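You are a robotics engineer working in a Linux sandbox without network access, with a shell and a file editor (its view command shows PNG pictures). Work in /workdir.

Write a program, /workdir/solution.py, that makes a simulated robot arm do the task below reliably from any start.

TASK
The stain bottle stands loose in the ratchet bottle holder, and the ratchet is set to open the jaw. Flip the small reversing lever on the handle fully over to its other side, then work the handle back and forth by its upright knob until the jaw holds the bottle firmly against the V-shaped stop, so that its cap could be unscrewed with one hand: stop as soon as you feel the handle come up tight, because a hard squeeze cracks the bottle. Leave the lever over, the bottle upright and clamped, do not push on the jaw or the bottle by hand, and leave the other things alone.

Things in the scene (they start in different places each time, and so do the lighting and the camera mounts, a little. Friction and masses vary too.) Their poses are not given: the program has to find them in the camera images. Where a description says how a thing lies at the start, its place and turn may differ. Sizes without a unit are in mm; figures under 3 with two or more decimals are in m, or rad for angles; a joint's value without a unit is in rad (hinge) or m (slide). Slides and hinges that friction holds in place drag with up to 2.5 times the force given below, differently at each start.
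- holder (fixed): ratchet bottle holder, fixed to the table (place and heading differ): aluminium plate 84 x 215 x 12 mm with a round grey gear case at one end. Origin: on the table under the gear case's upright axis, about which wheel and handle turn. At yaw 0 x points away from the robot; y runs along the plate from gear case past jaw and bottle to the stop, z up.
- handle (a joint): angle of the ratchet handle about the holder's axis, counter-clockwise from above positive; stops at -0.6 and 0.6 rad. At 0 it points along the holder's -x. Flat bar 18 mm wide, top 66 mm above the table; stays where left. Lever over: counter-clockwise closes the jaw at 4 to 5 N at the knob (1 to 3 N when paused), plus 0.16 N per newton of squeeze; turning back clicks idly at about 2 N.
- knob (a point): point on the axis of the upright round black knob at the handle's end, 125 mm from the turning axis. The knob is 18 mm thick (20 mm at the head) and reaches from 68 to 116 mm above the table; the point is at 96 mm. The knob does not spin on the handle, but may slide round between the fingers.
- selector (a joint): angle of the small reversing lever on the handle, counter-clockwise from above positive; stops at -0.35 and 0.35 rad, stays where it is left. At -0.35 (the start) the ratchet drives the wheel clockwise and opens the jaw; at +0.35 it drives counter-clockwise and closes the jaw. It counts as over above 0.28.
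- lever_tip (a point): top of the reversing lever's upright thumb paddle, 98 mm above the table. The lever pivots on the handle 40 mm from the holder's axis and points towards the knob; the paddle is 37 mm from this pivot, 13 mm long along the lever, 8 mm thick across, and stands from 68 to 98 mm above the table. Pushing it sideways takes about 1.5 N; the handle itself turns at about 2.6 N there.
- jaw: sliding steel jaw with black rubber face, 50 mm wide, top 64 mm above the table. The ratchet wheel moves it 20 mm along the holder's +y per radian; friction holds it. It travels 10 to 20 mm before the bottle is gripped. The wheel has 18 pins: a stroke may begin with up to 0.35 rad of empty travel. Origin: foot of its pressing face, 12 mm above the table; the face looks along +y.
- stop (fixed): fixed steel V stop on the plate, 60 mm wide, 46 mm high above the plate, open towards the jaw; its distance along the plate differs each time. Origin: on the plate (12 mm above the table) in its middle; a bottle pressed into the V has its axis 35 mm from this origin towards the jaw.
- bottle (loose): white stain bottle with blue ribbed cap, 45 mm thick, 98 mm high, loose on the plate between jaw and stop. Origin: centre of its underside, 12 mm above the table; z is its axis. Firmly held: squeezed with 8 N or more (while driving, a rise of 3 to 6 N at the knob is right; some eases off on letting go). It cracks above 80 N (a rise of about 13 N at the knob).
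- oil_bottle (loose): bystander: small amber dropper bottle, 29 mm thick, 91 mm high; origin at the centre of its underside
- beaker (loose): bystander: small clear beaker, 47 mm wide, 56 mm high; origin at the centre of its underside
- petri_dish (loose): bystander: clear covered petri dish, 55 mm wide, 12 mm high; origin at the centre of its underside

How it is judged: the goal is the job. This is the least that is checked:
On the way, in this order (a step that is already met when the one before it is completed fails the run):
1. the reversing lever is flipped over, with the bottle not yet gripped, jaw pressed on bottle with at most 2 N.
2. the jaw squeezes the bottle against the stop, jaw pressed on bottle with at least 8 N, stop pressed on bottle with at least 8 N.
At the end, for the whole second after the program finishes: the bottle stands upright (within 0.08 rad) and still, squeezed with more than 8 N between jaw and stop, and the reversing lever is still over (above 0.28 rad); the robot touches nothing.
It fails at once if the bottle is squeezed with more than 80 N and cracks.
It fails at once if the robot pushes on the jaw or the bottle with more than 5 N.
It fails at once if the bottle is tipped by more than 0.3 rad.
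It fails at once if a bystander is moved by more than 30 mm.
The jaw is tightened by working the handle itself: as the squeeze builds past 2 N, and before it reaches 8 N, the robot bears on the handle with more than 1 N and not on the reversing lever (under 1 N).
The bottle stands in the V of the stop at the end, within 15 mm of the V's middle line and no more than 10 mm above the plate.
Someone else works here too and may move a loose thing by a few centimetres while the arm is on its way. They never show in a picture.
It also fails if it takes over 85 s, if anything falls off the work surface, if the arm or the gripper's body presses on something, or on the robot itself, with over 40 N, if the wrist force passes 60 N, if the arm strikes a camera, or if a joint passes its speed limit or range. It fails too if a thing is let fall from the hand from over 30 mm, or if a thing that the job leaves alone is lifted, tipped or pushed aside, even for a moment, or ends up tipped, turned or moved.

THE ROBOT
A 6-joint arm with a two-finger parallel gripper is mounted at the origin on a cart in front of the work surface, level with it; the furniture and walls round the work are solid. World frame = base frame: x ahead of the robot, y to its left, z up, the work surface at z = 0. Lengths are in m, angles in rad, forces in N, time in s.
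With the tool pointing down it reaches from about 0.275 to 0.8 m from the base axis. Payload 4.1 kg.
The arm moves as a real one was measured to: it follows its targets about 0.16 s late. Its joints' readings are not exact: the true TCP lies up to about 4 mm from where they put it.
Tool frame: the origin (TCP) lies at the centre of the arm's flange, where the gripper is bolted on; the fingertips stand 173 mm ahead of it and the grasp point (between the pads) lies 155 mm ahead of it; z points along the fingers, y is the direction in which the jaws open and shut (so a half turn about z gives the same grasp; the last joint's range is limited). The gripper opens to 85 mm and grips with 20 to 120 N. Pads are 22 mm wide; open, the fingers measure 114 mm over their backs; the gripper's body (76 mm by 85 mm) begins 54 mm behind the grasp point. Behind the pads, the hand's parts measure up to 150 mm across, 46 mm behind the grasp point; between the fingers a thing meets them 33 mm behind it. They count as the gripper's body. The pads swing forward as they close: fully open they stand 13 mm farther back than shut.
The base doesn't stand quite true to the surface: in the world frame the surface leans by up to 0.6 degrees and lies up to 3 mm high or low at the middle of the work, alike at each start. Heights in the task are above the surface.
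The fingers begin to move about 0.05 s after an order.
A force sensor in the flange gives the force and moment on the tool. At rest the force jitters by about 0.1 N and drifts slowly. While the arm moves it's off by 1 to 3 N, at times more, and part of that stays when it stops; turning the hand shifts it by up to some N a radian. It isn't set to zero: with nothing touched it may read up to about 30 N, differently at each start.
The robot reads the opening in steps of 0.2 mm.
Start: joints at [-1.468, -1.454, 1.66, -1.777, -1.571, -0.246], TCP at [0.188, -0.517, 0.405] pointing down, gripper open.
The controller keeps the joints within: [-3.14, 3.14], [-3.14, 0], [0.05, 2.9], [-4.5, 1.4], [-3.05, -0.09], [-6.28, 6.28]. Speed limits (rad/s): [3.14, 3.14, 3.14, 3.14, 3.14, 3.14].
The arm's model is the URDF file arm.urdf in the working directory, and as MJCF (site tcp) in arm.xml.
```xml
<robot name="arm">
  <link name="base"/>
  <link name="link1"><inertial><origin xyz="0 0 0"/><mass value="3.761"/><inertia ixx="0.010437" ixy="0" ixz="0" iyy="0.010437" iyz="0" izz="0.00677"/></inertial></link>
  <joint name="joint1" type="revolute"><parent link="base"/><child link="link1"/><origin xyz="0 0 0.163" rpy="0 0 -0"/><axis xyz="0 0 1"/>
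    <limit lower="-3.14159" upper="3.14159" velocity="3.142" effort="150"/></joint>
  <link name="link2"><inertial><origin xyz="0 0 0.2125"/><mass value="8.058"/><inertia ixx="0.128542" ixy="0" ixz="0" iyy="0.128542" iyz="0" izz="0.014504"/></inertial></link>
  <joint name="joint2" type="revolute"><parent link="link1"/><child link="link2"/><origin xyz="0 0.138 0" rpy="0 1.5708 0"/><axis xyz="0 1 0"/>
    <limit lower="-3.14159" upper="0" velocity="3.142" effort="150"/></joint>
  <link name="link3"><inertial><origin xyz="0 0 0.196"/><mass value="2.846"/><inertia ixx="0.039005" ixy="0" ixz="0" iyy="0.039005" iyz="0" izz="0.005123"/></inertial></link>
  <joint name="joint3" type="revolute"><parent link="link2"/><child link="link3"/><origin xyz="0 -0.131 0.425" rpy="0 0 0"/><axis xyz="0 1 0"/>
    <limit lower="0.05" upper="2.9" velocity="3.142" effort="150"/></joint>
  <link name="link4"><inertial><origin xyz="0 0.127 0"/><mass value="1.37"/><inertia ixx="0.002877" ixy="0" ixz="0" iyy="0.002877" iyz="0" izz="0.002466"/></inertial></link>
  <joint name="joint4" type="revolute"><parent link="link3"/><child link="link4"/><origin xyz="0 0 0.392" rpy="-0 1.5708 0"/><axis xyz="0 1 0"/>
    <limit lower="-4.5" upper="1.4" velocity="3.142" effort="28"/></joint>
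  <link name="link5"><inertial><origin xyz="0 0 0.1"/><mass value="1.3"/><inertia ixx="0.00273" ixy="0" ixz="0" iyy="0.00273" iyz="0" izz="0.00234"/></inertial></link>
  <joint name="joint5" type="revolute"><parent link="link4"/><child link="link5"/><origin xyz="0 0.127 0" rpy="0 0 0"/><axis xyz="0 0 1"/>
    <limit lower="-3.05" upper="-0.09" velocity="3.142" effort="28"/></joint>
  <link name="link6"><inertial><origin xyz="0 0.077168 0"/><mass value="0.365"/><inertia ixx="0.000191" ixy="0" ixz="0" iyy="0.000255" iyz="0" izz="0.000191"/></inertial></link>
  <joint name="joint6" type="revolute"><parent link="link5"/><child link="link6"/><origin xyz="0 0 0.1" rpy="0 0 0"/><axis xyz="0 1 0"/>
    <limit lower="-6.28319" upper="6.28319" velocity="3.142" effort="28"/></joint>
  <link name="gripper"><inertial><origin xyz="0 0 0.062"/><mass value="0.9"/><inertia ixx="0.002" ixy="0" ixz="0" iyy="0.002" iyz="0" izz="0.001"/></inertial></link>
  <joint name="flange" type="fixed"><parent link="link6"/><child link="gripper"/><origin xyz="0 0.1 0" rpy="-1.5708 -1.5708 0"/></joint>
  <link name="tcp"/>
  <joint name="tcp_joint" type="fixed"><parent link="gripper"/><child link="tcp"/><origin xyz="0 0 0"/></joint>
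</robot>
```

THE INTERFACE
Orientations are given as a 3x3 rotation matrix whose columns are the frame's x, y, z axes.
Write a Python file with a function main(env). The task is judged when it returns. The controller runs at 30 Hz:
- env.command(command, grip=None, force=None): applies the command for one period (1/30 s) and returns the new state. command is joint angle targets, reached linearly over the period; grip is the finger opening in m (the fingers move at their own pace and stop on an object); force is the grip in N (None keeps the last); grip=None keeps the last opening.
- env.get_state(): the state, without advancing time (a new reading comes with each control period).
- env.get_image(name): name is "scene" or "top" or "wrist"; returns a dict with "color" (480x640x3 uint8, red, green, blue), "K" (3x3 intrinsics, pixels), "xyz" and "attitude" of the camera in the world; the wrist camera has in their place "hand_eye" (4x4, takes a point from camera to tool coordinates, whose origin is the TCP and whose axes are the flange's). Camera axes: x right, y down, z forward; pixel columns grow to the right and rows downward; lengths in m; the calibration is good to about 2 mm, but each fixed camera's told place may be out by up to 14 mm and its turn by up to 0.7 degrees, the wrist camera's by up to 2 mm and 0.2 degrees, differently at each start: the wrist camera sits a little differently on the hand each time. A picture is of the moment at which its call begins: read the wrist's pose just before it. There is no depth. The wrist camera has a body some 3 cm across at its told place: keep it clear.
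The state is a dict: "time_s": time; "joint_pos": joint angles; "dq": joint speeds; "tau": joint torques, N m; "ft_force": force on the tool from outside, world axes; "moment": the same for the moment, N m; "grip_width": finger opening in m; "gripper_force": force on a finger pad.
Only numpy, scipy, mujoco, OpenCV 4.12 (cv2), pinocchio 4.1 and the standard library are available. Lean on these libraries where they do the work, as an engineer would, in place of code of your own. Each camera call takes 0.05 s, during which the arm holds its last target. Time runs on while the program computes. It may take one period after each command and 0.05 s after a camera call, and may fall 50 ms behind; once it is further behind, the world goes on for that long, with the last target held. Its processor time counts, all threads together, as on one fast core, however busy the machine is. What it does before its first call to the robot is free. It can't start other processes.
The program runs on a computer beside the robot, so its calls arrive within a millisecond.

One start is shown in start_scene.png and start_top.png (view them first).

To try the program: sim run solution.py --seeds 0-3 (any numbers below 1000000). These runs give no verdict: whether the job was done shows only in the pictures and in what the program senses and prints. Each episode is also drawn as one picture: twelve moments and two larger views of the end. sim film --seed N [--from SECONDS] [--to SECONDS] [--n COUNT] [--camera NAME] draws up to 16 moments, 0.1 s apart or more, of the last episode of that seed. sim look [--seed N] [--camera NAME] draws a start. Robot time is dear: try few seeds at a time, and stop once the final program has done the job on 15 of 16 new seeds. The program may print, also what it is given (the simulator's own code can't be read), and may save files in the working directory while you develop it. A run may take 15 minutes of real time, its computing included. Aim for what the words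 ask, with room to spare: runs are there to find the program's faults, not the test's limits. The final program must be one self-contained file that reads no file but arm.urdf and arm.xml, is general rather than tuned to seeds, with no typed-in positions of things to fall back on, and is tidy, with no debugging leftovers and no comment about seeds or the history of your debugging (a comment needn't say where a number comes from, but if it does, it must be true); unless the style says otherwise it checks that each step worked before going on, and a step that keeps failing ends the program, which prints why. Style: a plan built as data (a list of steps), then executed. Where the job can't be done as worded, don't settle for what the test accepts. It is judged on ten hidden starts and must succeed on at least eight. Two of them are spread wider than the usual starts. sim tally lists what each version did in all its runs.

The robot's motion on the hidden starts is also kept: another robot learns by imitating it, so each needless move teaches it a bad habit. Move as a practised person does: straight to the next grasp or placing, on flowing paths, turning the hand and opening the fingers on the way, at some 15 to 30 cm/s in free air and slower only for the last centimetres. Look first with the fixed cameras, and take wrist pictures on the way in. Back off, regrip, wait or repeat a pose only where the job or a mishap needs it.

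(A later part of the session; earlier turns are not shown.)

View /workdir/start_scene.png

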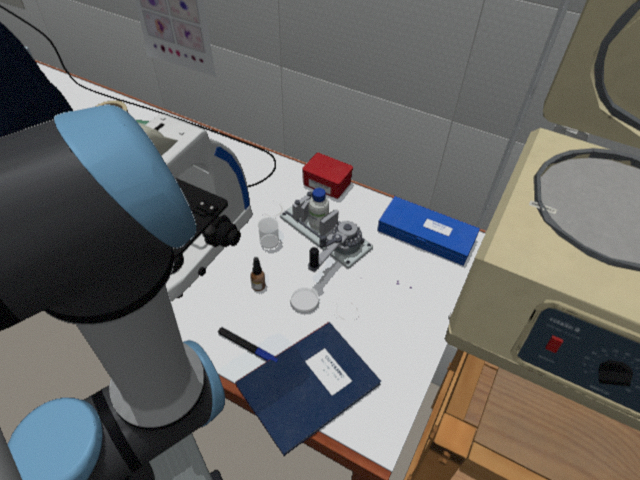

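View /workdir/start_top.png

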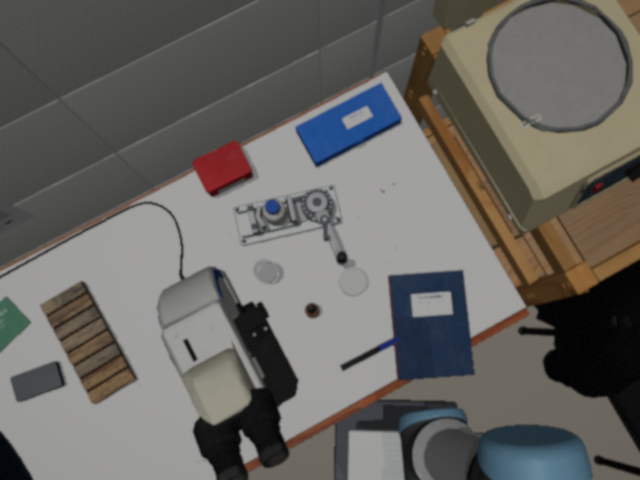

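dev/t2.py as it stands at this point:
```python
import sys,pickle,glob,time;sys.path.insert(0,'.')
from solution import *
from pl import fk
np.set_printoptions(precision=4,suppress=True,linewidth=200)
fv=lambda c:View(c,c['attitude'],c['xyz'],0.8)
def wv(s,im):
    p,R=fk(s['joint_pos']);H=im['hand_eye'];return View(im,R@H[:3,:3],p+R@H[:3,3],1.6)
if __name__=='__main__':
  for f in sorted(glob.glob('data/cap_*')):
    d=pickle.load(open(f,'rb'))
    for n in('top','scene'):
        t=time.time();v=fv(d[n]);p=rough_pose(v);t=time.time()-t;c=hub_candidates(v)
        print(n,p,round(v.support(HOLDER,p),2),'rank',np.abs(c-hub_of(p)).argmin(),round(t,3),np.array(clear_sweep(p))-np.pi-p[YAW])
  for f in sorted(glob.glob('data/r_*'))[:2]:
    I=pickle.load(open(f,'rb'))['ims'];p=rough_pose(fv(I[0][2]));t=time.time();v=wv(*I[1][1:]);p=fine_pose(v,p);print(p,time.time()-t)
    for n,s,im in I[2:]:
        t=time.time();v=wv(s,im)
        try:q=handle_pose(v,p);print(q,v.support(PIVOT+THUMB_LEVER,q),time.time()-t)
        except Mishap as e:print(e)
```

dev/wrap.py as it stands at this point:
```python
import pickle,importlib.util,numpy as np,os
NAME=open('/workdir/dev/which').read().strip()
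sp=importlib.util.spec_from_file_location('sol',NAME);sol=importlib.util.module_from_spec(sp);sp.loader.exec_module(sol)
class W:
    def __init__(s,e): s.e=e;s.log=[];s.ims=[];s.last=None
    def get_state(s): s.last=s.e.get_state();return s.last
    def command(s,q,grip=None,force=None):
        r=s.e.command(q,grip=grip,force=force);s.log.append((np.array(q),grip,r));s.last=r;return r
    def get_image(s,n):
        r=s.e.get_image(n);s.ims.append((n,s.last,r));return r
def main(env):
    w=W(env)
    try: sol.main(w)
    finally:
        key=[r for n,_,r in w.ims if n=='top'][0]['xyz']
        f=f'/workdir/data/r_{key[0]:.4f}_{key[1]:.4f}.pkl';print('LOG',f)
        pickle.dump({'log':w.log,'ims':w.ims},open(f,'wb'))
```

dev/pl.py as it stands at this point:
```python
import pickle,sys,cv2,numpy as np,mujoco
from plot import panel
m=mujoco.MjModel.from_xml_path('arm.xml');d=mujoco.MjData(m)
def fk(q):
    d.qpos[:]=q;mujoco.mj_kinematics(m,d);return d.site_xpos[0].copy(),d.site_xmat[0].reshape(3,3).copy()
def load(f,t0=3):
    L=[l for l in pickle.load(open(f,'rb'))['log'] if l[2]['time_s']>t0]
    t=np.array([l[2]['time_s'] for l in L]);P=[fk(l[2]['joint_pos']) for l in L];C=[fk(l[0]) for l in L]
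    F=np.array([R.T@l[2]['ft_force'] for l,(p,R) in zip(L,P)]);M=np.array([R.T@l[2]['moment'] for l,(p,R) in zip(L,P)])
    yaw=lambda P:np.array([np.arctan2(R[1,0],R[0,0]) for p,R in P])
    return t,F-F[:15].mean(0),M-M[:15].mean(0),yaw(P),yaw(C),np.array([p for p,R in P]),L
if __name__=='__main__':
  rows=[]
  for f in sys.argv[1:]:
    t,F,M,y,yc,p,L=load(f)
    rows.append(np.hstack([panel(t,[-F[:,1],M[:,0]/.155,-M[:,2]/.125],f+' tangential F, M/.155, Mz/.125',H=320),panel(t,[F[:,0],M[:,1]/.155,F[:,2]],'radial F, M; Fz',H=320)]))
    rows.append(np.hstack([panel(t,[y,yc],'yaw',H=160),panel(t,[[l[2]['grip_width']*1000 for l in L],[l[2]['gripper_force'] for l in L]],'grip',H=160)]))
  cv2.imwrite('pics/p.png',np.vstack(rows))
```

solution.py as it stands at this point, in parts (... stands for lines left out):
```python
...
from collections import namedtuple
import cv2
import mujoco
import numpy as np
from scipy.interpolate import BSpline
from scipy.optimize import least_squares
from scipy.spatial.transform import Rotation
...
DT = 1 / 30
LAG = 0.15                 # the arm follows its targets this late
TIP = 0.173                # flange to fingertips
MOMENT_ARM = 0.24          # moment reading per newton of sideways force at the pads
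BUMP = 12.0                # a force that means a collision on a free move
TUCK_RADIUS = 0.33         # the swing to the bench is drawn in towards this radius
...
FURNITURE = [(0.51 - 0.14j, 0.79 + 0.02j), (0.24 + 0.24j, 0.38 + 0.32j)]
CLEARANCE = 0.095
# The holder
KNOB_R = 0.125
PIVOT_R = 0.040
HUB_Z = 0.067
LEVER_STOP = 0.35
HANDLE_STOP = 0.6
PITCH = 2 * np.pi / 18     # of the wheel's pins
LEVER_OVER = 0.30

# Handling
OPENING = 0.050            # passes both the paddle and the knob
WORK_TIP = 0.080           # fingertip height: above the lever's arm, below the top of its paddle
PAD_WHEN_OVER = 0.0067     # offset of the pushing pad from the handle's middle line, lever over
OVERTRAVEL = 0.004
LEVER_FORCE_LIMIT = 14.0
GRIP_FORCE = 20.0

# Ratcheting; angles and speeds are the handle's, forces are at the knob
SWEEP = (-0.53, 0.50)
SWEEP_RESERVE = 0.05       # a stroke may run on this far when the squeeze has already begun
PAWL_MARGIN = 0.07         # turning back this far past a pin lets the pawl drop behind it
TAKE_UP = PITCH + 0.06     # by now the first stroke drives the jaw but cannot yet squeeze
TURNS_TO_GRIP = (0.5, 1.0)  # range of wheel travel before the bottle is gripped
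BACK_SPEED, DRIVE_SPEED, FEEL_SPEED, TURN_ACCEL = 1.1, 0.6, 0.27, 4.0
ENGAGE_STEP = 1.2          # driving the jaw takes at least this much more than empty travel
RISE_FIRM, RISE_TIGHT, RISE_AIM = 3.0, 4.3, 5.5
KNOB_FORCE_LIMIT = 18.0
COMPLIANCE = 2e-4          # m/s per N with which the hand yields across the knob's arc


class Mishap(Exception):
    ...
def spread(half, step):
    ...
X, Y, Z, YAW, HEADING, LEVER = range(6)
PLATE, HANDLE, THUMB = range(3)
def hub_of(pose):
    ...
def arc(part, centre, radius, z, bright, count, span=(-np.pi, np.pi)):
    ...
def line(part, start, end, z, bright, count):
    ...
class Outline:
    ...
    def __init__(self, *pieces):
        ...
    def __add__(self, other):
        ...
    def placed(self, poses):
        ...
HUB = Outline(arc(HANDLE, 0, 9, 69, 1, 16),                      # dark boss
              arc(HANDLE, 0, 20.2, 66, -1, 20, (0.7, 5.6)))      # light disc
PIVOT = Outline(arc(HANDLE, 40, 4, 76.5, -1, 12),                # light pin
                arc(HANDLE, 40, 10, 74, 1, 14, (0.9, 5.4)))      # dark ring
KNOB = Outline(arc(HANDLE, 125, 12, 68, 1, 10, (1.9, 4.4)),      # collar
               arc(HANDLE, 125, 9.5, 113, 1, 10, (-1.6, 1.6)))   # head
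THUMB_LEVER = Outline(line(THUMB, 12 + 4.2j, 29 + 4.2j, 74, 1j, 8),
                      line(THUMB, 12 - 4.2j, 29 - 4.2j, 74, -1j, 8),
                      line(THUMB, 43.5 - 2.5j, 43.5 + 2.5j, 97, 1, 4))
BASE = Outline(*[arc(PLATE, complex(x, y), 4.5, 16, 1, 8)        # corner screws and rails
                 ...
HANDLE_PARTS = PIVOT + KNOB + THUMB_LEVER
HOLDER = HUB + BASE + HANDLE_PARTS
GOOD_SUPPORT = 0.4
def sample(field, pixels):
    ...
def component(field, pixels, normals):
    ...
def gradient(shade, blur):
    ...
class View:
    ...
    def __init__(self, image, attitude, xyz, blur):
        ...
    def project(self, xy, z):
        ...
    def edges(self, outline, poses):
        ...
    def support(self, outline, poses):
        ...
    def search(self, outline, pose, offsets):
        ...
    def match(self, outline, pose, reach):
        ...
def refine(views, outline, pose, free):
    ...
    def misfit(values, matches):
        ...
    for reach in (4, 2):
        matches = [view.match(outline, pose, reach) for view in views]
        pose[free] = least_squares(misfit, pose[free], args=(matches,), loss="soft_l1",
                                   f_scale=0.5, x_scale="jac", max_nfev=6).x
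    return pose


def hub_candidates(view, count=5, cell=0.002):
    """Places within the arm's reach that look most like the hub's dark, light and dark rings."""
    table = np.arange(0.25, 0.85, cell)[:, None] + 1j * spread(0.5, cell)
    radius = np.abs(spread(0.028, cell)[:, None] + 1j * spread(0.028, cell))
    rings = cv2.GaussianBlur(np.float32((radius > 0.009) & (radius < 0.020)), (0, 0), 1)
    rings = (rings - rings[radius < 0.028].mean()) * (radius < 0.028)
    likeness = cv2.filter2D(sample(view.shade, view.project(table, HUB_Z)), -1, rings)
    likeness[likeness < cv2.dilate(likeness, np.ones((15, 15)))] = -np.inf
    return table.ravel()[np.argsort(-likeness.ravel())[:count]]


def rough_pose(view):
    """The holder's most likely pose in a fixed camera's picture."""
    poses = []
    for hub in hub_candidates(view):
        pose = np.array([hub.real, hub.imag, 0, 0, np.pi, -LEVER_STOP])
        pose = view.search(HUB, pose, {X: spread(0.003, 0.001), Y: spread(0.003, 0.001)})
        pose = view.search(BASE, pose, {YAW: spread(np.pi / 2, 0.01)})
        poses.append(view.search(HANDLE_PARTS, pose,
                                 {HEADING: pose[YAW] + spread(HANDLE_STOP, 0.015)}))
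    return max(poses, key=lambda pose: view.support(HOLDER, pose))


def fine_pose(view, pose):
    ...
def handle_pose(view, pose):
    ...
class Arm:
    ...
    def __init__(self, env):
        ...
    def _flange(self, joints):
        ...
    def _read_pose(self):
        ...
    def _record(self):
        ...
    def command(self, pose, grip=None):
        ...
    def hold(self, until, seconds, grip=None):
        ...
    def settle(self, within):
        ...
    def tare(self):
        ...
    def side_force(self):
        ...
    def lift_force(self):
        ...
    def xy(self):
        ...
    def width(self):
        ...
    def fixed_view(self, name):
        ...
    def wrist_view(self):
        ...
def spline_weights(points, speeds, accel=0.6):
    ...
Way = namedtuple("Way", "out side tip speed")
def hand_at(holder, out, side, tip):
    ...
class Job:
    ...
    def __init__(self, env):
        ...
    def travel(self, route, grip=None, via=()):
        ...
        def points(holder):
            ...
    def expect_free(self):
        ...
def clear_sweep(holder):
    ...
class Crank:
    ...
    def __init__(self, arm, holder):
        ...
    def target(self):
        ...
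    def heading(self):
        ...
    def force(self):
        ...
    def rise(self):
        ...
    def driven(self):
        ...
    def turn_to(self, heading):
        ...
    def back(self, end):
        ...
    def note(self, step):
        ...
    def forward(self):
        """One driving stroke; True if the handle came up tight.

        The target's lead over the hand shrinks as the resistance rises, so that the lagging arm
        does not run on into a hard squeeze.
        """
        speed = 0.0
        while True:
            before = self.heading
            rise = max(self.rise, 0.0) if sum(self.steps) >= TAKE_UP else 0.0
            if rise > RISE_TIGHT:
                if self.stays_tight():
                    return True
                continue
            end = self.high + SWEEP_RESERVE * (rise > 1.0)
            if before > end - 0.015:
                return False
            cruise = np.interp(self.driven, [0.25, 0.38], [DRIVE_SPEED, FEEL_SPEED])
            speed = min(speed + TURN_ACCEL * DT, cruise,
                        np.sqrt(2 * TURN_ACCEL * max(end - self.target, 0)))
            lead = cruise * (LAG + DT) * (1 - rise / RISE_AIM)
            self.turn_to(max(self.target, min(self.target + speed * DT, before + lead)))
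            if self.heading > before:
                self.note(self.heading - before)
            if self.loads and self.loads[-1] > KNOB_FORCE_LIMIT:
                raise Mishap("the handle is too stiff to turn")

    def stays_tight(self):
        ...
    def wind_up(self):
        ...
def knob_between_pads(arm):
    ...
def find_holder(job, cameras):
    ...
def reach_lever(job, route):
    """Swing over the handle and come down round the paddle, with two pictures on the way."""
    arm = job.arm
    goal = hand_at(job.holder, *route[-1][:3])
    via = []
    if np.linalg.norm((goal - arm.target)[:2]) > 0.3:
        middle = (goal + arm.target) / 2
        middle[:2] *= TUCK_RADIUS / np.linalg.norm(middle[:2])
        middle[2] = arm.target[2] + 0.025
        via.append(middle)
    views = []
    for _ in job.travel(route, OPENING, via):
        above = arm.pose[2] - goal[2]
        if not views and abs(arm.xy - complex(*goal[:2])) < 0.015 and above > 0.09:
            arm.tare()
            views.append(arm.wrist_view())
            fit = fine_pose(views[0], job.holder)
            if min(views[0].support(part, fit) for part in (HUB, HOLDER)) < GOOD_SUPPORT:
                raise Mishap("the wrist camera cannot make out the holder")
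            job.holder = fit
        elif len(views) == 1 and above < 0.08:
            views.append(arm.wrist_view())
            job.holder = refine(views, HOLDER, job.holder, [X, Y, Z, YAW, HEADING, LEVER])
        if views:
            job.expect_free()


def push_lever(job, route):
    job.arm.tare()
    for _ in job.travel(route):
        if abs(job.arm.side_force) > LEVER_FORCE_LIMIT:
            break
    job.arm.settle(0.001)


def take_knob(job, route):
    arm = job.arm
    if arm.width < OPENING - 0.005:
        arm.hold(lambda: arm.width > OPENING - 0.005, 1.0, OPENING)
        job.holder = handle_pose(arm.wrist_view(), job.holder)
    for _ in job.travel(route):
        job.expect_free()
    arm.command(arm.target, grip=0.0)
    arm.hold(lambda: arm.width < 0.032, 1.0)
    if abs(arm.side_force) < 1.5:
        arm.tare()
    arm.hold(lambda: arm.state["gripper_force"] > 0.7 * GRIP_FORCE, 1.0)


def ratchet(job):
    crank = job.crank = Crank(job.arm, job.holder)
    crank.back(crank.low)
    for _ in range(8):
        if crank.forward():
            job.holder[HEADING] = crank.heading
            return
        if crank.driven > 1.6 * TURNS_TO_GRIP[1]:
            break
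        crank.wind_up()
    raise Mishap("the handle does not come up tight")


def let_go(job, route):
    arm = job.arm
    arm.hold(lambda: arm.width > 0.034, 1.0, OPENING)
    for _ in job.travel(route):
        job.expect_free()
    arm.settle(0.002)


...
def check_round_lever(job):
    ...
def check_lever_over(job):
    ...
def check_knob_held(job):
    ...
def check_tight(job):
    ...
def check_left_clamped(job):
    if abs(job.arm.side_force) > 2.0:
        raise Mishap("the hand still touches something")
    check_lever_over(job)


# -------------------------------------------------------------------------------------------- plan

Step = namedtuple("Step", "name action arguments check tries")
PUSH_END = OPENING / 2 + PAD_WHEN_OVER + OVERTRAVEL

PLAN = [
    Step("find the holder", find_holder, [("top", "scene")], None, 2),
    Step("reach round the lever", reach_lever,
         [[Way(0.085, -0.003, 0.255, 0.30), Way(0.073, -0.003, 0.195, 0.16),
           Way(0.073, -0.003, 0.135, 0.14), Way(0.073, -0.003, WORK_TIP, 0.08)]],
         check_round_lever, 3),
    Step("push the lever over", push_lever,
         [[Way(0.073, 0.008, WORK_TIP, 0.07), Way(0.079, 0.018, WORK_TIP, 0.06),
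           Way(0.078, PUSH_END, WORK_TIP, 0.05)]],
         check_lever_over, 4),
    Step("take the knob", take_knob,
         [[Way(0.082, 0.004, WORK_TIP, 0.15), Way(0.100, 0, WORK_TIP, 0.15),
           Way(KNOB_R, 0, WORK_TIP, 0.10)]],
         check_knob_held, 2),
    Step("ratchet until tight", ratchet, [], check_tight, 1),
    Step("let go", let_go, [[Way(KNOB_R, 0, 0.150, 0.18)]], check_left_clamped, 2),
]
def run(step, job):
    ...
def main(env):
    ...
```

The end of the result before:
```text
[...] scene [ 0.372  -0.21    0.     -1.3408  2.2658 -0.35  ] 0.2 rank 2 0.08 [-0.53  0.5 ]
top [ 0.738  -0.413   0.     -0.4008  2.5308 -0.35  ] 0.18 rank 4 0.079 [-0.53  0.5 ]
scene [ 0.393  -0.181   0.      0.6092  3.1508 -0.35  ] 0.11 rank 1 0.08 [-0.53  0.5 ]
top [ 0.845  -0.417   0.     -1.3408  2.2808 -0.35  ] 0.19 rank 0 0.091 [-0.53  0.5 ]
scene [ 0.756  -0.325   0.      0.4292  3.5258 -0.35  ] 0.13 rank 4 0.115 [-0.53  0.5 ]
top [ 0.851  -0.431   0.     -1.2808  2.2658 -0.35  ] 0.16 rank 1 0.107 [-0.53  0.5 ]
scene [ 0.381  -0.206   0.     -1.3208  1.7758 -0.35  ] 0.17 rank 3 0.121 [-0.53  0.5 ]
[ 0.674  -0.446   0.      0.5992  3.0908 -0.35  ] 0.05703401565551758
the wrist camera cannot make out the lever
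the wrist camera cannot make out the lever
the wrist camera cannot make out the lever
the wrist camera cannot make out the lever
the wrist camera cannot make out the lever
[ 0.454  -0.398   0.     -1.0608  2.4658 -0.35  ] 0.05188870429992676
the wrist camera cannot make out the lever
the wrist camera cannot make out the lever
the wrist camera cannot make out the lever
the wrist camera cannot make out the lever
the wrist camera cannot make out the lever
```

```bash
cd /workdir; python3 - <<'E'
s=open('solution.py').read()
a=s.index('    rings = (rings - rings');b=s.index('def rough_pose')
s=s[:a]+'''    shade = sample(view.shade, view.project(table, HUB_Z))
    shade += np.random.default_rng(0).normal(0, 0.02, shade.shape)   # so blank areas match nothing
    likeness = cv2.matchTemplate(shade, rings, cv2.TM_CCOEFF_NORMED,
                                 mask=np.float32(radius < 0.028))
    likeness[likeness < cv2.dilate(likeness, np.ones((15, 15)))] = -np.inf
    rim = len(rings) // 2
    return table[rim:-rim, rim:-rim].ravel()[np.argsort(-likeness.ravel())[:count]]


'''+s[b:]
open('solution.py','w').write(s)
E
python3 dev/t2.py
```

```text
top [ 0.612   0.123   0.      0.2692  3.2008 -0.35  ] 0.72 rank 0 0.529 [-0.53  0.5 ]
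scene [ 0.393  -0.043   0.      0.7292  4.2908 -0.35  ] 0.21 rank 0 0.319 [-0.53  0.5 ]
top [ 0.583   0.05    0.     -0.5108  2.7958 -0.35  ] 0.72 rank 0 0.297 [-0.53  0.5 ]
scene [ 0.575   0.049   0.     -0.5008  2.8058 -0.35  ] 0.69 rank 0 0.306 [-0.53  0.5 ]
top [ 0.572   0.084   0.     -0.1208  3.1108 -0.35  ] 0.71 rank 0 0.282 [-0.53  0.5 ]
scene [ 0.565   0.093   0.     -0.1208  3.1558 -0.35  ] 0.61 rank 3 0.206 [-0.53  0.5 ]
top [ 0.62    0.118   0.      0.3792  3.6558 -0.35  ] 0.7 rank 0 0.214 [-0.53  0.5 ]
scene [ 0.277   0.336   0.     -0.8708  2.3758 -0.35  ] 0.21 rank 3 0.218 [-0.53  0.5 ]
top [ 0.546   0.118   0.      0.4392  3.7608 -0.35  ] 0.73 rank 0 0.225 [-0.53  0.5 ]
scene [ 0.294   0.338   0.     -0.8708  1.6708 -0.35  ] 0.23 rank 3 0.229 [-0.53  0.5 ]
top [ 0.622   0.056   0.      0.1192  3.3658 -0.35  ] 0.73 rank 0 0.212 [-0.53  0.5 ]
scene [ 0.283   0.318   0.      0.8092  3.3508 -0.35  ] 0.21 rank 4 0.314 [-0.53   -0.0202]
top [ 0.601   0.045   0.     -0.2408  2.9908 -0.35  ] 0.67 rank 0 0.305 [-0.53  0.5 ]
scene [ 0.607   0.058   0.     -0.2308  3.0158 -0.35  ] 0.67 rank 0 0.262 [-0.53  0.5 ]
top [ 0.522   0.188   0.     -0.1508  2.8258 -0.35  ] 0.78 rank 0 0.204 [-0.1242  0.5   ]
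scene [ 0.509   0.187   0.     -0.1608  2.8458 -0.35  ] 0.61 rank 0 0.313 [-0.0618  0.5   ]
[ 0.5746  0.0934 -0.0014 -0.1361  3.1079 -0.3482] 0.06795811653137207
[ 0.5746  0.0934 -0.0014 -0.1361  3.1083 -0.3573] 0.8539210995868779 0.04876852035522461
[ 0.5748  0.0929 -0.0014 -0.1361  3.131   0.3524] 0.7402702470882829 0.03800559043884277
[ 0.5745  0.0929 -0.0014 -0.1361  3.1348  0.3359] 0.8562601074283966 0.0382232666015625
[ 0.5741  0.0931 -0.0014 -0.1361  2.7549  0.3366] 0.8486554620300891 0.036797285079956055
[ 0.5745  0.0928 -0.0014 -0.1361  2.7432  0.3486] 0.8575794842098685 0.036791324615478516
[ 0.5795  0.0487 -0.0016 -0.5078  2.778  -0.3388] 0.038689613342285156
[ 0.5795  0.0484 -0.0016 -0.5078  2.7766 -0.3424] 0.8580408826729602 0.0363619327545166
[ 0.5795  0.0478 -0.0016 -0.5078  2.8119  0.3491] 0.8316656679078317 0.03569960594177246
[ 0.5793  0.0478 -0.0016 -0.5078  2.8193  0.3336] 0.8418600169790738 0.03610992431640625
[ 0.5788  0.0488 -0.0016 -0.5078  2.2653  0.3397] 0.839078007671487 0.03330588340759277
[ 0.5792  0.0478 -0.0016 -0.5078  2.1656  0.3458] 0.837379166728374 0.033843278884887695
```

```bash
cd /workdir; python3 - <<'E'
s=open('solution.py').read()
a=s.index('def hub_candidates');b=s.index('def rough_pose')
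s=s[:a]+'''def hub_candidates(view, count=4, cell=0.002):
    """Places within the arm's reach that look most like the hub's dark, light and dark rings."""
    table = np.arange(0.3, 0.85, cell)[:, None] + 1j * spread(0.45, cell)
    shade = sample(view.shade, view.project(table, HUB_Z))
    radius = np.abs(spread(0.028, cell)[:, None] + 1j * spread(0.028, cell))
    disc = (radius < 0.028) / np.sum(radius < 0.028)
    light = (radius > 0.009) & (radius < 0.020)
    rings = disc * (light - np.sum(disc * light))
    variance = cv2.filter2D(shade ** 2, -1, disc) - cv2.filter2D(shade, -1, disc) ** 2
    likeness = cv2.filter2D(shade, -1, rings) / np.sqrt(variance + 0.005)
    likeness[likeness < cv2.dilate(likeness, np.ones((15, 15)))] = -np.inf
    return table.ravel()[np.argsort(-likeness.ravel())[:count]]


'''+s[b:]
s=s.replace('''    crank.back(crank.low)
    for''','''    if crank.target - crank.low > 0.15 or crank.high - crank.target < 1.5 * PITCH:
        crank.back(crank.low)
    for''')
open('solution.py','w').write(s)
E
python3 dev/t2.py | grep top; echo /workdir/solution.py > dev/which; sim run dev/wrap.py --seeds 4-7
```

```text
top [ 0.612   0.123   0.      0.2692  3.2008 -0.35  ] 0.72 rank 0 0.134 [-0.53  0.5 ]
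top [ 0.583   0.05    0.     -0.5108  2.7958 -0.35  ] 0.72 rank 0 0.154 [-0.53  0.5 ]
top [ 0.572   0.084   0.     -0.1208  3.1108 -0.35  ] 0.71 rank 0 0.125 [-0.53  0.5 ]
top [ 0.62    0.118   0.      0.3792  3.6558 -0.35  ] 0.7 rank 0 0.122 [-0.53  0.5 ]
top [ 0.546   0.118   0.      0.4392  3.7608 -0.35  ] 0.73 rank 0 0.122 [-0.53  0.5 ]
top [ 0.622   0.056   0.      0.1192  3.3658 -0.35  ] 0.73 rank 0 0.18 [-0.53  0.5 ]
top [ 0.601   0.045   0.     -0.2408  2.9908 -0.35  ] 0.67 rank 0 0.12 [-0.53  0.5 ]
top [ 0.522   0.188   0.     -0.1508  2.8258 -0.35  ] 0.78 rank 0 0.109 [-0.1242  0.5   ]
seed 4: ran (11.82 s, 0.11 s of it while the program computed)
  peaks (forces smoothed over 0.04 s; joint_speed as a share of its limit): {'wrist_N': 12.68, 'joint_speed': 0.44}
  printed:
    tight after 0.68 rad of the wheel: 5.4 N more than the 6.1 N of driving the jaw
    done: the bottle is clamped and the lever stands at 0.34 rad
    LOG /workdir/data/r_0.2872_0.2218.pkl
seed 5: ran (6.27 s)
  peaks (forces smoothed over 0.04 s; joint_speed as a share of its limit): {'wrist_N': 12.18, 'joint_speed': 0.26}
  printed:
    take the knob, try 1 of 2: the hand met something with 13 N
    take the knob, try 2 of 2: the hand met something with 13 N
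    stopped: could not take the knob
    LOG /workdir/data/r_0.2639_0.2205.pkl
seed 6: ran (14.82 s)
  peaks (forces smoothed over 0.04 s; joint_speed as a share of its limit): {'wrist_N': 11.79, 'joint_speed': 0.43}
  printed:
    push the lever over, try 1 of 4: the lever stands at 0.19 rad
    tight after 1.08 rad of the wheel: 5.2 N more than the 0.6 N of driving the jaw
    let go, try 1 of 2: the hand still touches something
    let go, try 2 of 2: the hand still touches something
    stopped: could not let go
    LOG /workdir/data/r_0.2681_0.2037.pkl
seed 7: ran (14.43 s, 0.05 s of it while the program computed)
  peaks (forces smoothed over 0.04 s; joint_speed as a share of its limit): {'wrist_N': 11.56, 'joint_speed': 0.41}
  printed:
    tight after 1.01 rad of the wheel: 5.5 N more than the 5.8 N of driving the jaw
    done: the bottle is clamped and the lever stands at 0.34 rad
    LOG /workdir/data/r_0.2826_0.2295.pkl
seed 4 drawn, picture: /workdir/pics/film_18_4.png
seed 5 drawn, picture: /workdir/pics/film_18_5.png
seed 6 drawn, picture: /workdir/pics/film_18_6.png
seed 7 drawn, picture: /workdir/pics/film_18_7.png
4 run
```

```bash
cd /workdir; cat > dev/pl2.py <<'E'
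from pl import *
rows=[]
for f in sys.argv[1:]:
    D=pickle.load(open(f,'rb'));L=D['log'];S=[l[2] for l in L]
    t=np.array([s['time_s'] for s in S]);P=[fk(s['joint_pos']) for s in S];p=np.array([a for a,R in P]);y=np.array([np.arctan2(R[1,0],R[0,0]) for a,R in P]);M=np.array([complex(*s['moment'][:2]) for s in S]);n=np.exp(1j*y)
    F=np.array([s['ft_force'] for s in S])
    t2=D['ims'][2][1]['time_s'];j=(t>t2)&(t<t2+.4);k=(t<.3)|j;a,b=np.linalg.lstsq(np.c_[np.ones(k.sum()),n[k]],M[k],rcond=None)[0]
    f_=(M-a-b*n)/n/.24;m=t>t2-.5
    v=np.r_[0,np.linalg.norm(np.diff(p,axis=0),axis=1)/np.diff(t)]
    rows.append(np.hstack([panel(t[m],[f_.real[m],f_.imag[m],(F[:,2]-F[j,2].mean())[m]],f+' tang, radial, z',W=1200,H=330),panel(t,[v*100,y*10,[s['grip_width']*500 for s in S]],'cm/s yaw*10 grip',W=700,H=330)]))
cv2.imwrite('pics/p.png',np.vstack(rows))
E
python3 dev/pl2.py data/r_0.2872_0.2218.pkl data/r_0.2639_0.2205.pkl data/r_0.2681_0.2037.pkl data/r_0.2826_0.2295.pkl
```

View /workdir/pics/p.png

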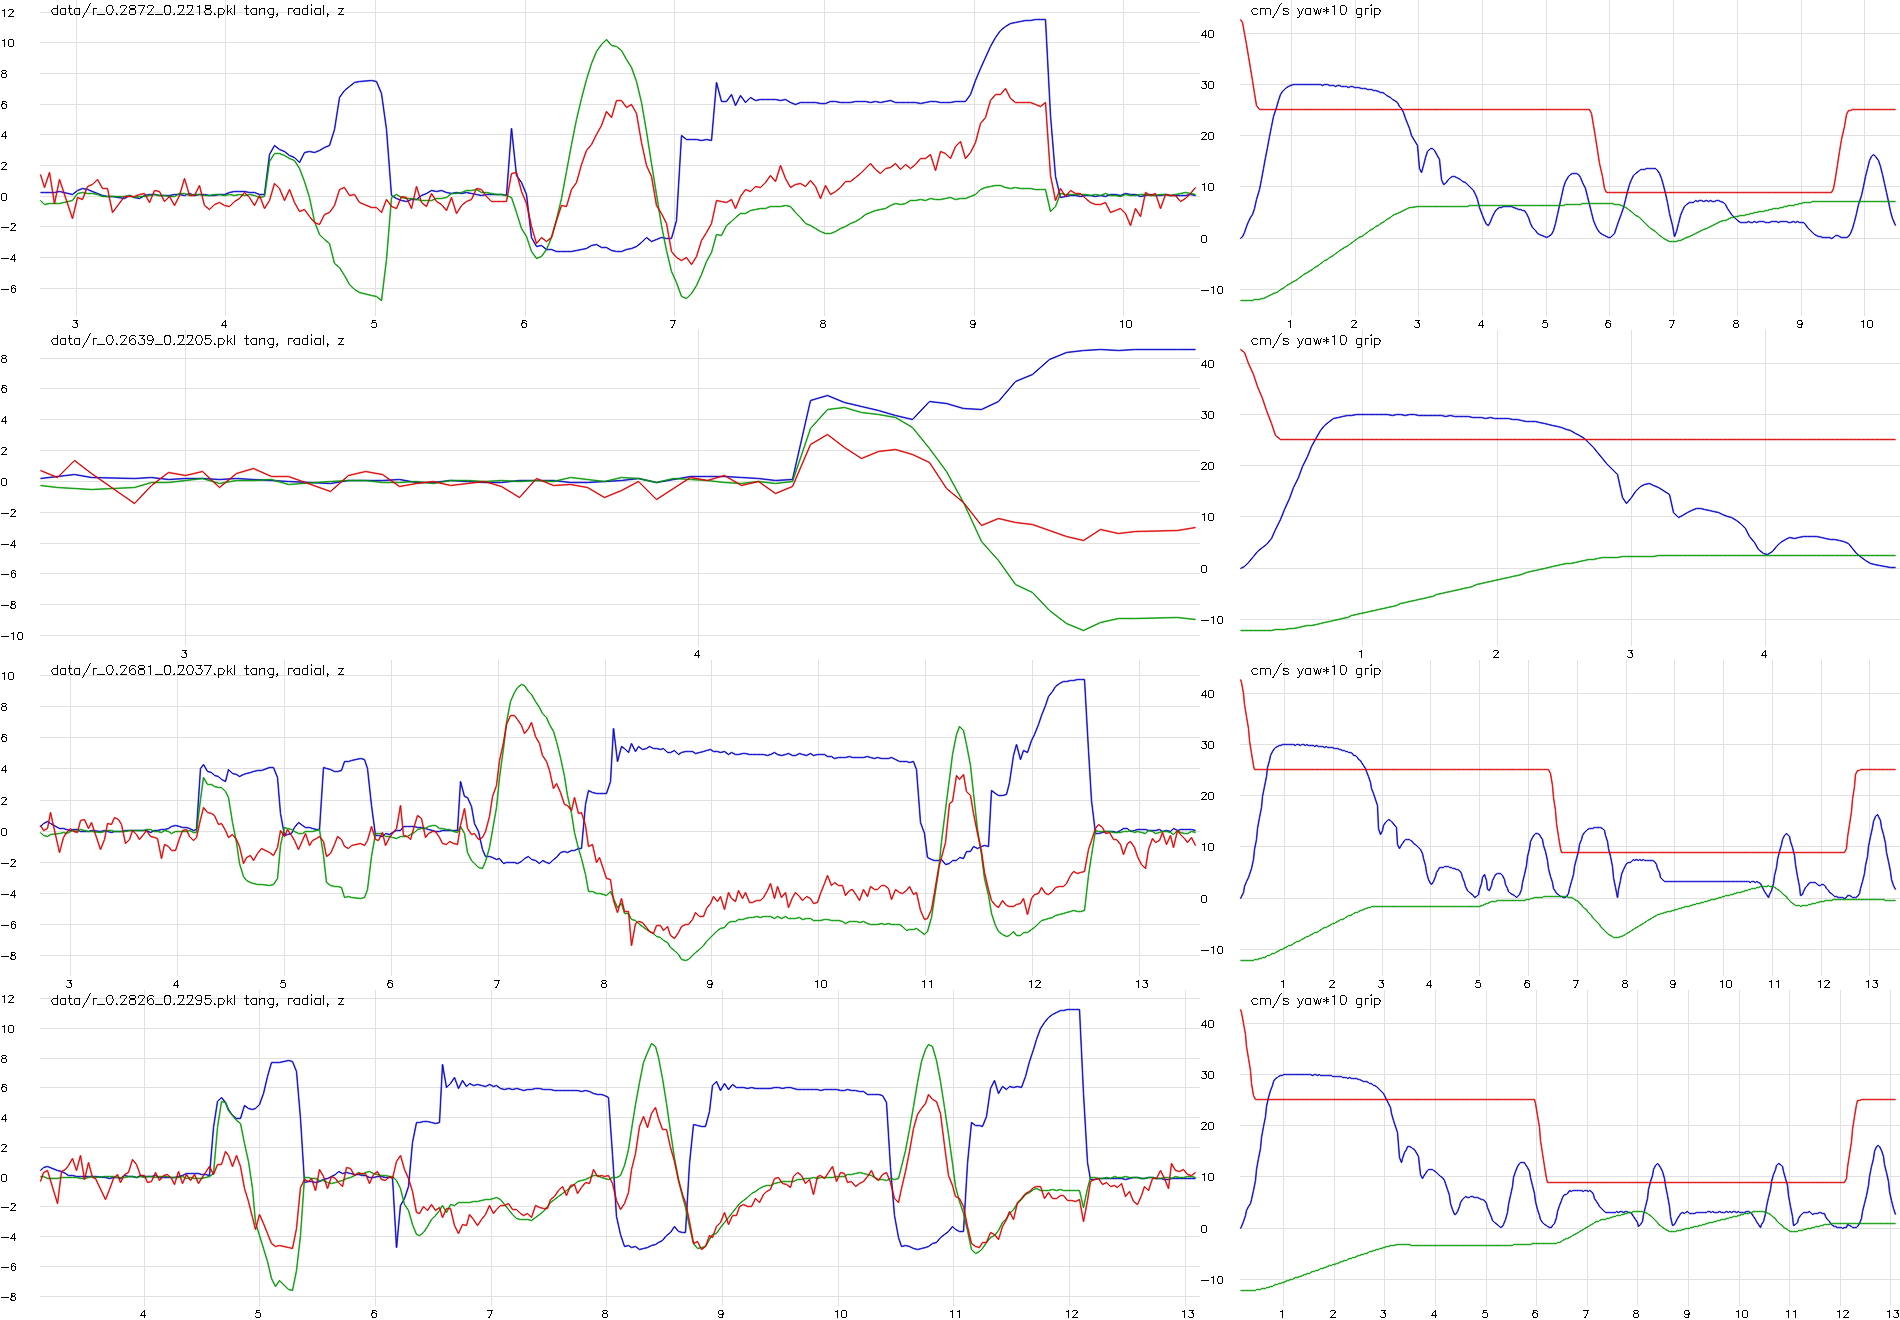

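```bash
cd /workdir; python3 - <<'E'
s=open('solution.py').read()
def rep(a,b):
    global s
    assert s.count(a)==1,a
    s=s.replace(a,b)
rep('''        elif len(views) == 1 and above < 0.08:
''','''        elif len(views) == 1 and above < 0.08:
            arm.tare()
''')
rep('''    job.arm.tare()
    for _ in job.travel(route):
        if abs(job.arm.side_force) > LEVER_FORCE_LIMIT:
            break
    job.arm.settle(0.001)
''','''    """Push near the paddle's outer end, where the lever gives way most easily against the handle.

    If the handle was dragged along, the next try carries on from where the pad stands.
    """
    arm = job.arm
    side = ((arm.xy - hub_of(job.holder)) * np.exp(-1j * job.holder[HEADING])).imag
    ahead = [way for way in route[:-1] if way.side > side + 0.003]
    for _ in job.travel(ahead + route[-1:]):
        if abs(arm.side_force) > LEVER_FORCE_LIMIT:
            break
    arm.settle(0.001)
''')
rep('''    for _ in job.travel(route):
        job.expect_free()
    arm.command(arm.target, grip=0.0)
    arm.hold(lambda: arm.width < 0.032, 1.0)
    if abs(arm.side_force) < 1.5:
        arm.tare()
    arm.hold(lambda: arm.state["gripper_force"] > 0.7 * GRIP_FORCE, 1.0)
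''','''    start = arm.xy
    for _ in job.travel(route):
        if abs(arm.xy - start) > 0.008:
            job.expect_free()
    arm.command(arm.target, grip=0.0)
    arm.hold(lambda: arm.state["gripper_force"] > 0.7 * GRIP_FORCE, 1.0)
''')
rep('PAD_WHEN_OVER = 0.0067 ','PAD_WHEN_OVER = 0.0085 ')
rep('OVERTRAVEL = 0.004','OVERTRAVEL = 0.0035')
rep('LEVER_FORCE_LIMIT = 14.0','LEVER_FORCE_LIMIT = 18.0')
rep('''[[Way(0.085, -0.003, 0.255, 0.30), Way(0.073, -0.003, 0.195, 0.16),
           Way(0.073, -0.003, 0.135, 0.14), Way(0.073, -0.003, WORK_TIP, 0.08)]]''','''[[Way(0.085, -0.003, 0.255, 0.30), Way(0.075, -0.003, 0.195, 0.16),
           Way(0.080, -0.003, 0.135, 0.14), Way(0.080, -0.003, WORK_TIP, 0.08)]]''')
rep('''[[Way(0.073, 0.008, WORK_TIP, 0.07), Way(0.079, 0.018, WORK_TIP, 0.06),
           Way(0.078, PUSH_END, WORK_TIP, 0.05)]]''','''[[Way(0.080, 0.006, WORK_TIP, 0.07), Way(0.088, 0.018, WORK_TIP, 0.06),
           Way(0.090, 0.029, WORK_TIP, 0.05), Way(0.0855, PUSH_END, WORK_TIP, 0.05)]]''')
rep('[[Way(0.082, 0.004, WORK_TIP, 0.15), Way(0.100, 0, WORK_TIP, 0.15),','[[Way(0.086, 0.006, WORK_TIP, 0.15), Way(0.100, -0.001, WORK_TIP, 0.15),')
rep('BACK_SPEED, DRIVE_SPEED, FEEL_SPEED, TURN_ACCEL = 1.1','BACK_SPEED, DRIVE_SPEED, FEEL_SPEED, TURN_ACCEL = 1.0')
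open('solution.py','w').write(s)
rep('''def let_go(''','''def probe(job):
    c=job.crank;h=c.target;c.back(h-0.10);job.arm.hold(lambda:False,2.0)
    for a in np.arange(h-0.10,h+0.012,0.002):
        c.turn_to(a)
    job.arm.hold(lambda:False,.3)
def let_go(''')
rep('''    Step("let go"''','''    Step("probe",probe,[],None,1),
    Step("let go"''')
open('dev/exp2.py','w').write(s)
E
echo /workdir/dev/exp2.py > dev/which; sim run dev/wrap.py --seeds 5-6; python3 dev/pl2.py data/r_0.2639_0.2205.pkl data/r_0.2681_0.2037.pkl; cat > dev/a3.py <<'E'
from pl import *
im=np.full((500,1900,3),255,np.uint8)
for k,f in enumerate(sys.argv[1:]):
    t,F,M,y,yc,p,L=load(f);m=t>t[-1]-7.5;x=(y-y[-1])*125;fo=M[:,0]/.24
    for g in range(-20,6,1):cv2.line(im,(950*k+(g+22)*34,0),(950*k+(g+22)*34,500),(220,)*3)
    for g in range(-6,15,1):cv2.line(im,(0,350-g*24),(1900,350-g*24),(220,)*3 if g else (0,0,0))
    P=np.c_[950*k+(x[m]+22)*34,350-fo[m]*24].astype(int)
    for i in range(len(P)-1):
        if 950*k<P[i,0]<950*(k+1): cv2.line(im,tuple(P[i]),tuple(P[i+1]),(255-255*i//len(P),0,255*i//len(P)),2)
cv2.imwrite('pics/p.png',np.vstack([cv2.imread('pics/p.png'),im]))
E
python3 dev/a3.py data/r_0.2639_0.2205.pkl data/r_0.2681_0.2037.pkl
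```

View /workdir/pics/p.png

```text
seed 5: ran (19.06 s, 0.28 s of it while the program computed)
  peaks (forces smoothed over 0.04 s; joint_speed as a share of its limit): {'wrist_N': 15.23, 'joint_speed': 0.39}
  printed:
    tight after 1.04 rad of the wheel: 5.2 N more than the 6.9 N of driving the jaw
    done: the bottle is clamped and the lever stands at 0.34 rad
    LOG /workdir/data/r_0.2639_0.2205.pkl
seed 6: ran (18.87 s)
  peaks (forces smoothed over 0.04 s; joint_speed as a share of its limit): {'wrist_N': 13.95, 'joint_speed': 0.39}
  printed:
    push the lever over, try 1 of 4: the lever stands at 0.30 rad
    tight after 0.98 rad of the wheel: 5.3 N more than the 4.5 N of driving the jaw
    done: the bottle is clamped and the lever stands at 0.34 rad
    LOG /workdir/data/r_0.2681_0.2037.pkl
seed 5 drawn, picture: /workdir/pics/film_20_5.png
seed 6 drawn, picture: /workdir/pics/film_20_6.png
2 run
```

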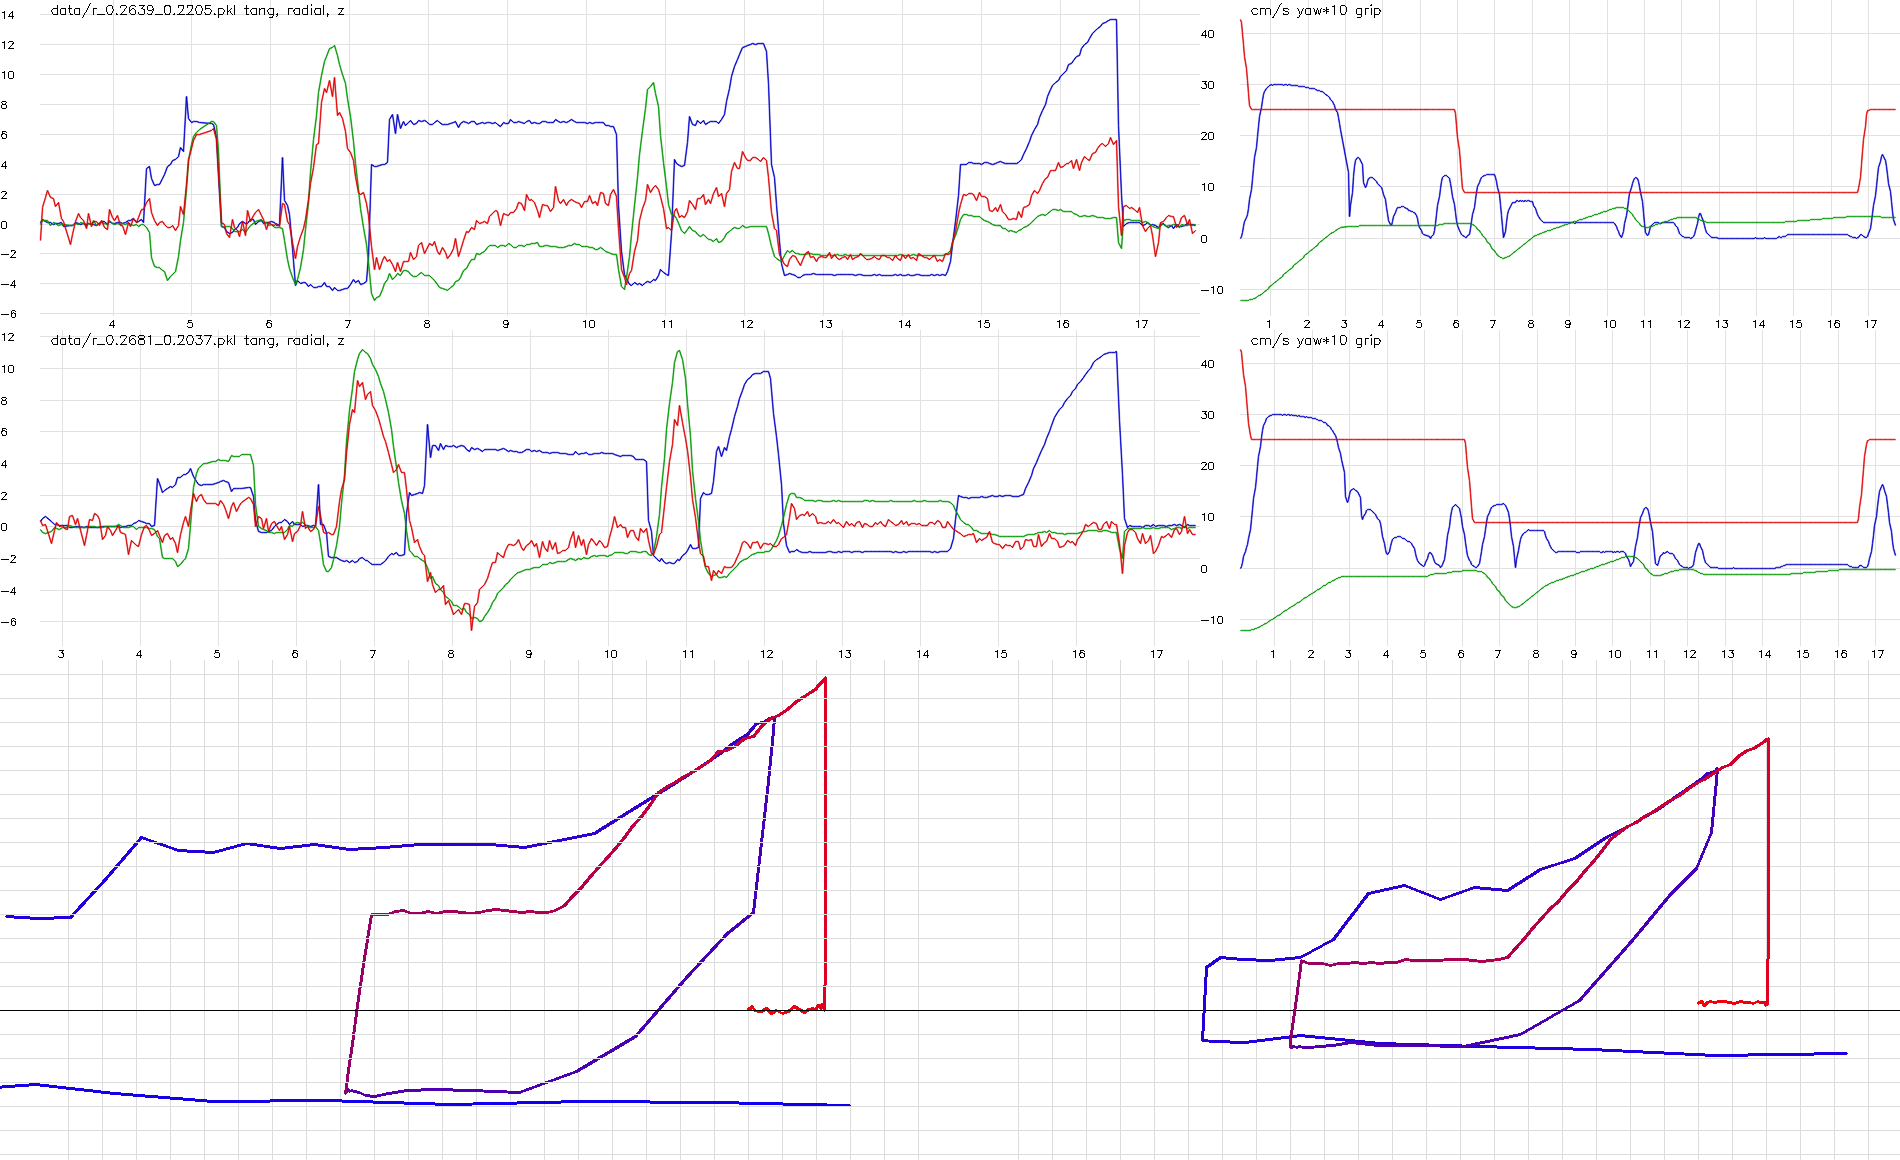

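```bash
cd /workdir; python3 - <<'E'
s=open('solution.py').read()
def rep(a,b):
    global s
    assert s.count(a)==1,a
    s=s.replace(a,b)
rep('OVERTRAVEL = 0.0035','OVERTRAVEL = 0.005')
rep('LEVER_OVER = 0.30','LEVER_OVER = 0.31')
rep('''        while True:
            before''','''        for _ in range(round(10 / DT)):
            before''')
rep('''                raise Mishap("the handle is too stiff to turn")
''','''                raise Mishap("the handle is too stiff to turn")
        raise Mishap("the stroke makes no headway")
''')
open('solution.py','w').write(s)
E
cat > dev/clr.py <<'E'
import sys;sys.path.insert(0,'.')
from solution import *
import solution as S
class E:
    def __init__(s):s.q=np.array([-1.468,-1.454,1.66,-1.777,-1.571,-0.246]);s.Q=[]
    def get_state(s):return dict(joint_pos=s.q,moment=np.zeros(3),ft_force=np.zeros(3),grip_width=.05)
    def command(s,q,grip=None,force=None):s.q=q;s.Q.append(q);return s.get_state()
def seg(p,a,b):return abs(p-a-(b-a)*np.clip(((p-a)/(b-a)).real,0,1))
cf=lambda p:min(seg(p,.507-.139j,.785+.024j),seg(p,.507-.139j,.68-.44j))
for hub,h in(((.6,.1),0),((.62,.055),.7),((.6,.03),.7),((.55,.02),.7),((.66,.07),.5),((.66,.07),-.7),((.5,.2),-.7)):
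    e=E();j=Job(e);j.holder=np.array([*hub,0,h,np.pi+h,-.35]);route=PLAN[1].arguments[0];arm=j.arm
    goal=hand_at(j.holder,*route[-1][:3]);m=(goal+arm.target)/2;m[:2]*=TUCK_RADIUS/np.linalg.norm(m[:2]);m[2]=arm.target[2]+.025
    D=[];P=[]
    for _ in j.travel(route,None,[m]):
        n=np.exp(1j*arm.pose[3]);P.append(arm.pose)
        D.append([cf(arm.xy),cf(arm.xy-.07j*n),cf(arm.xy+(.069+.018j)*n)])
    P=np.array(P);print(hub,h,np.min(D,0).round(3),'end',np.round(D[-1],3),'len',np.linalg.norm(np.diff(P[:,:3],axis=0),axis=1).sum().round(3),np.linalg.norm(P[-1,:3]-P[0,:3]).round(3),'look z',P[np.hypot(*(P[:,:2]-goal[:2]).T)<.015][0,2]-goal[2])
E
python3 dev/clr.py
```

```text
(0.6, 0.1) 0 [0.146 0.117 0.081] end [0.202 0.142 0.183] len 0.85 0.717 look z 0.14396471445461778
(0.62, 0.055) 0.7 [0.091 0.023 0.068] end [0.1   0.031 0.129] len 0.799 0.656 look z 0.1431956896754904
(0.6, 0.03) 0.7 [0.084 0.014 0.069] end [0.088 0.019 0.118] len 0.769 0.625 look z 0.14247014267665625
(0.55, 0.02) 0.7 [0.099 0.029 0.086] end [0.105 0.036 0.134] len 0.729 0.59 look z 0.14710584003124716
(0.66, 0.07) 0.5 [0.096 0.033 0.057] end [0.108 0.038 0.124] len 0.841 0.696 look z 0.1442350834120822
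(0.66, 0.07) -0.7 [0.126 0.132 0.055] end [0.179 0.156 0.12 ] len 0.914 0.775 look z 0.14192211812225342
(0.5, 0.2) -0.7 [0.193 0.231 0.126] end [0.372 0.349 0.313] len 0.948 0.823 look z 0.14392495429140745
```

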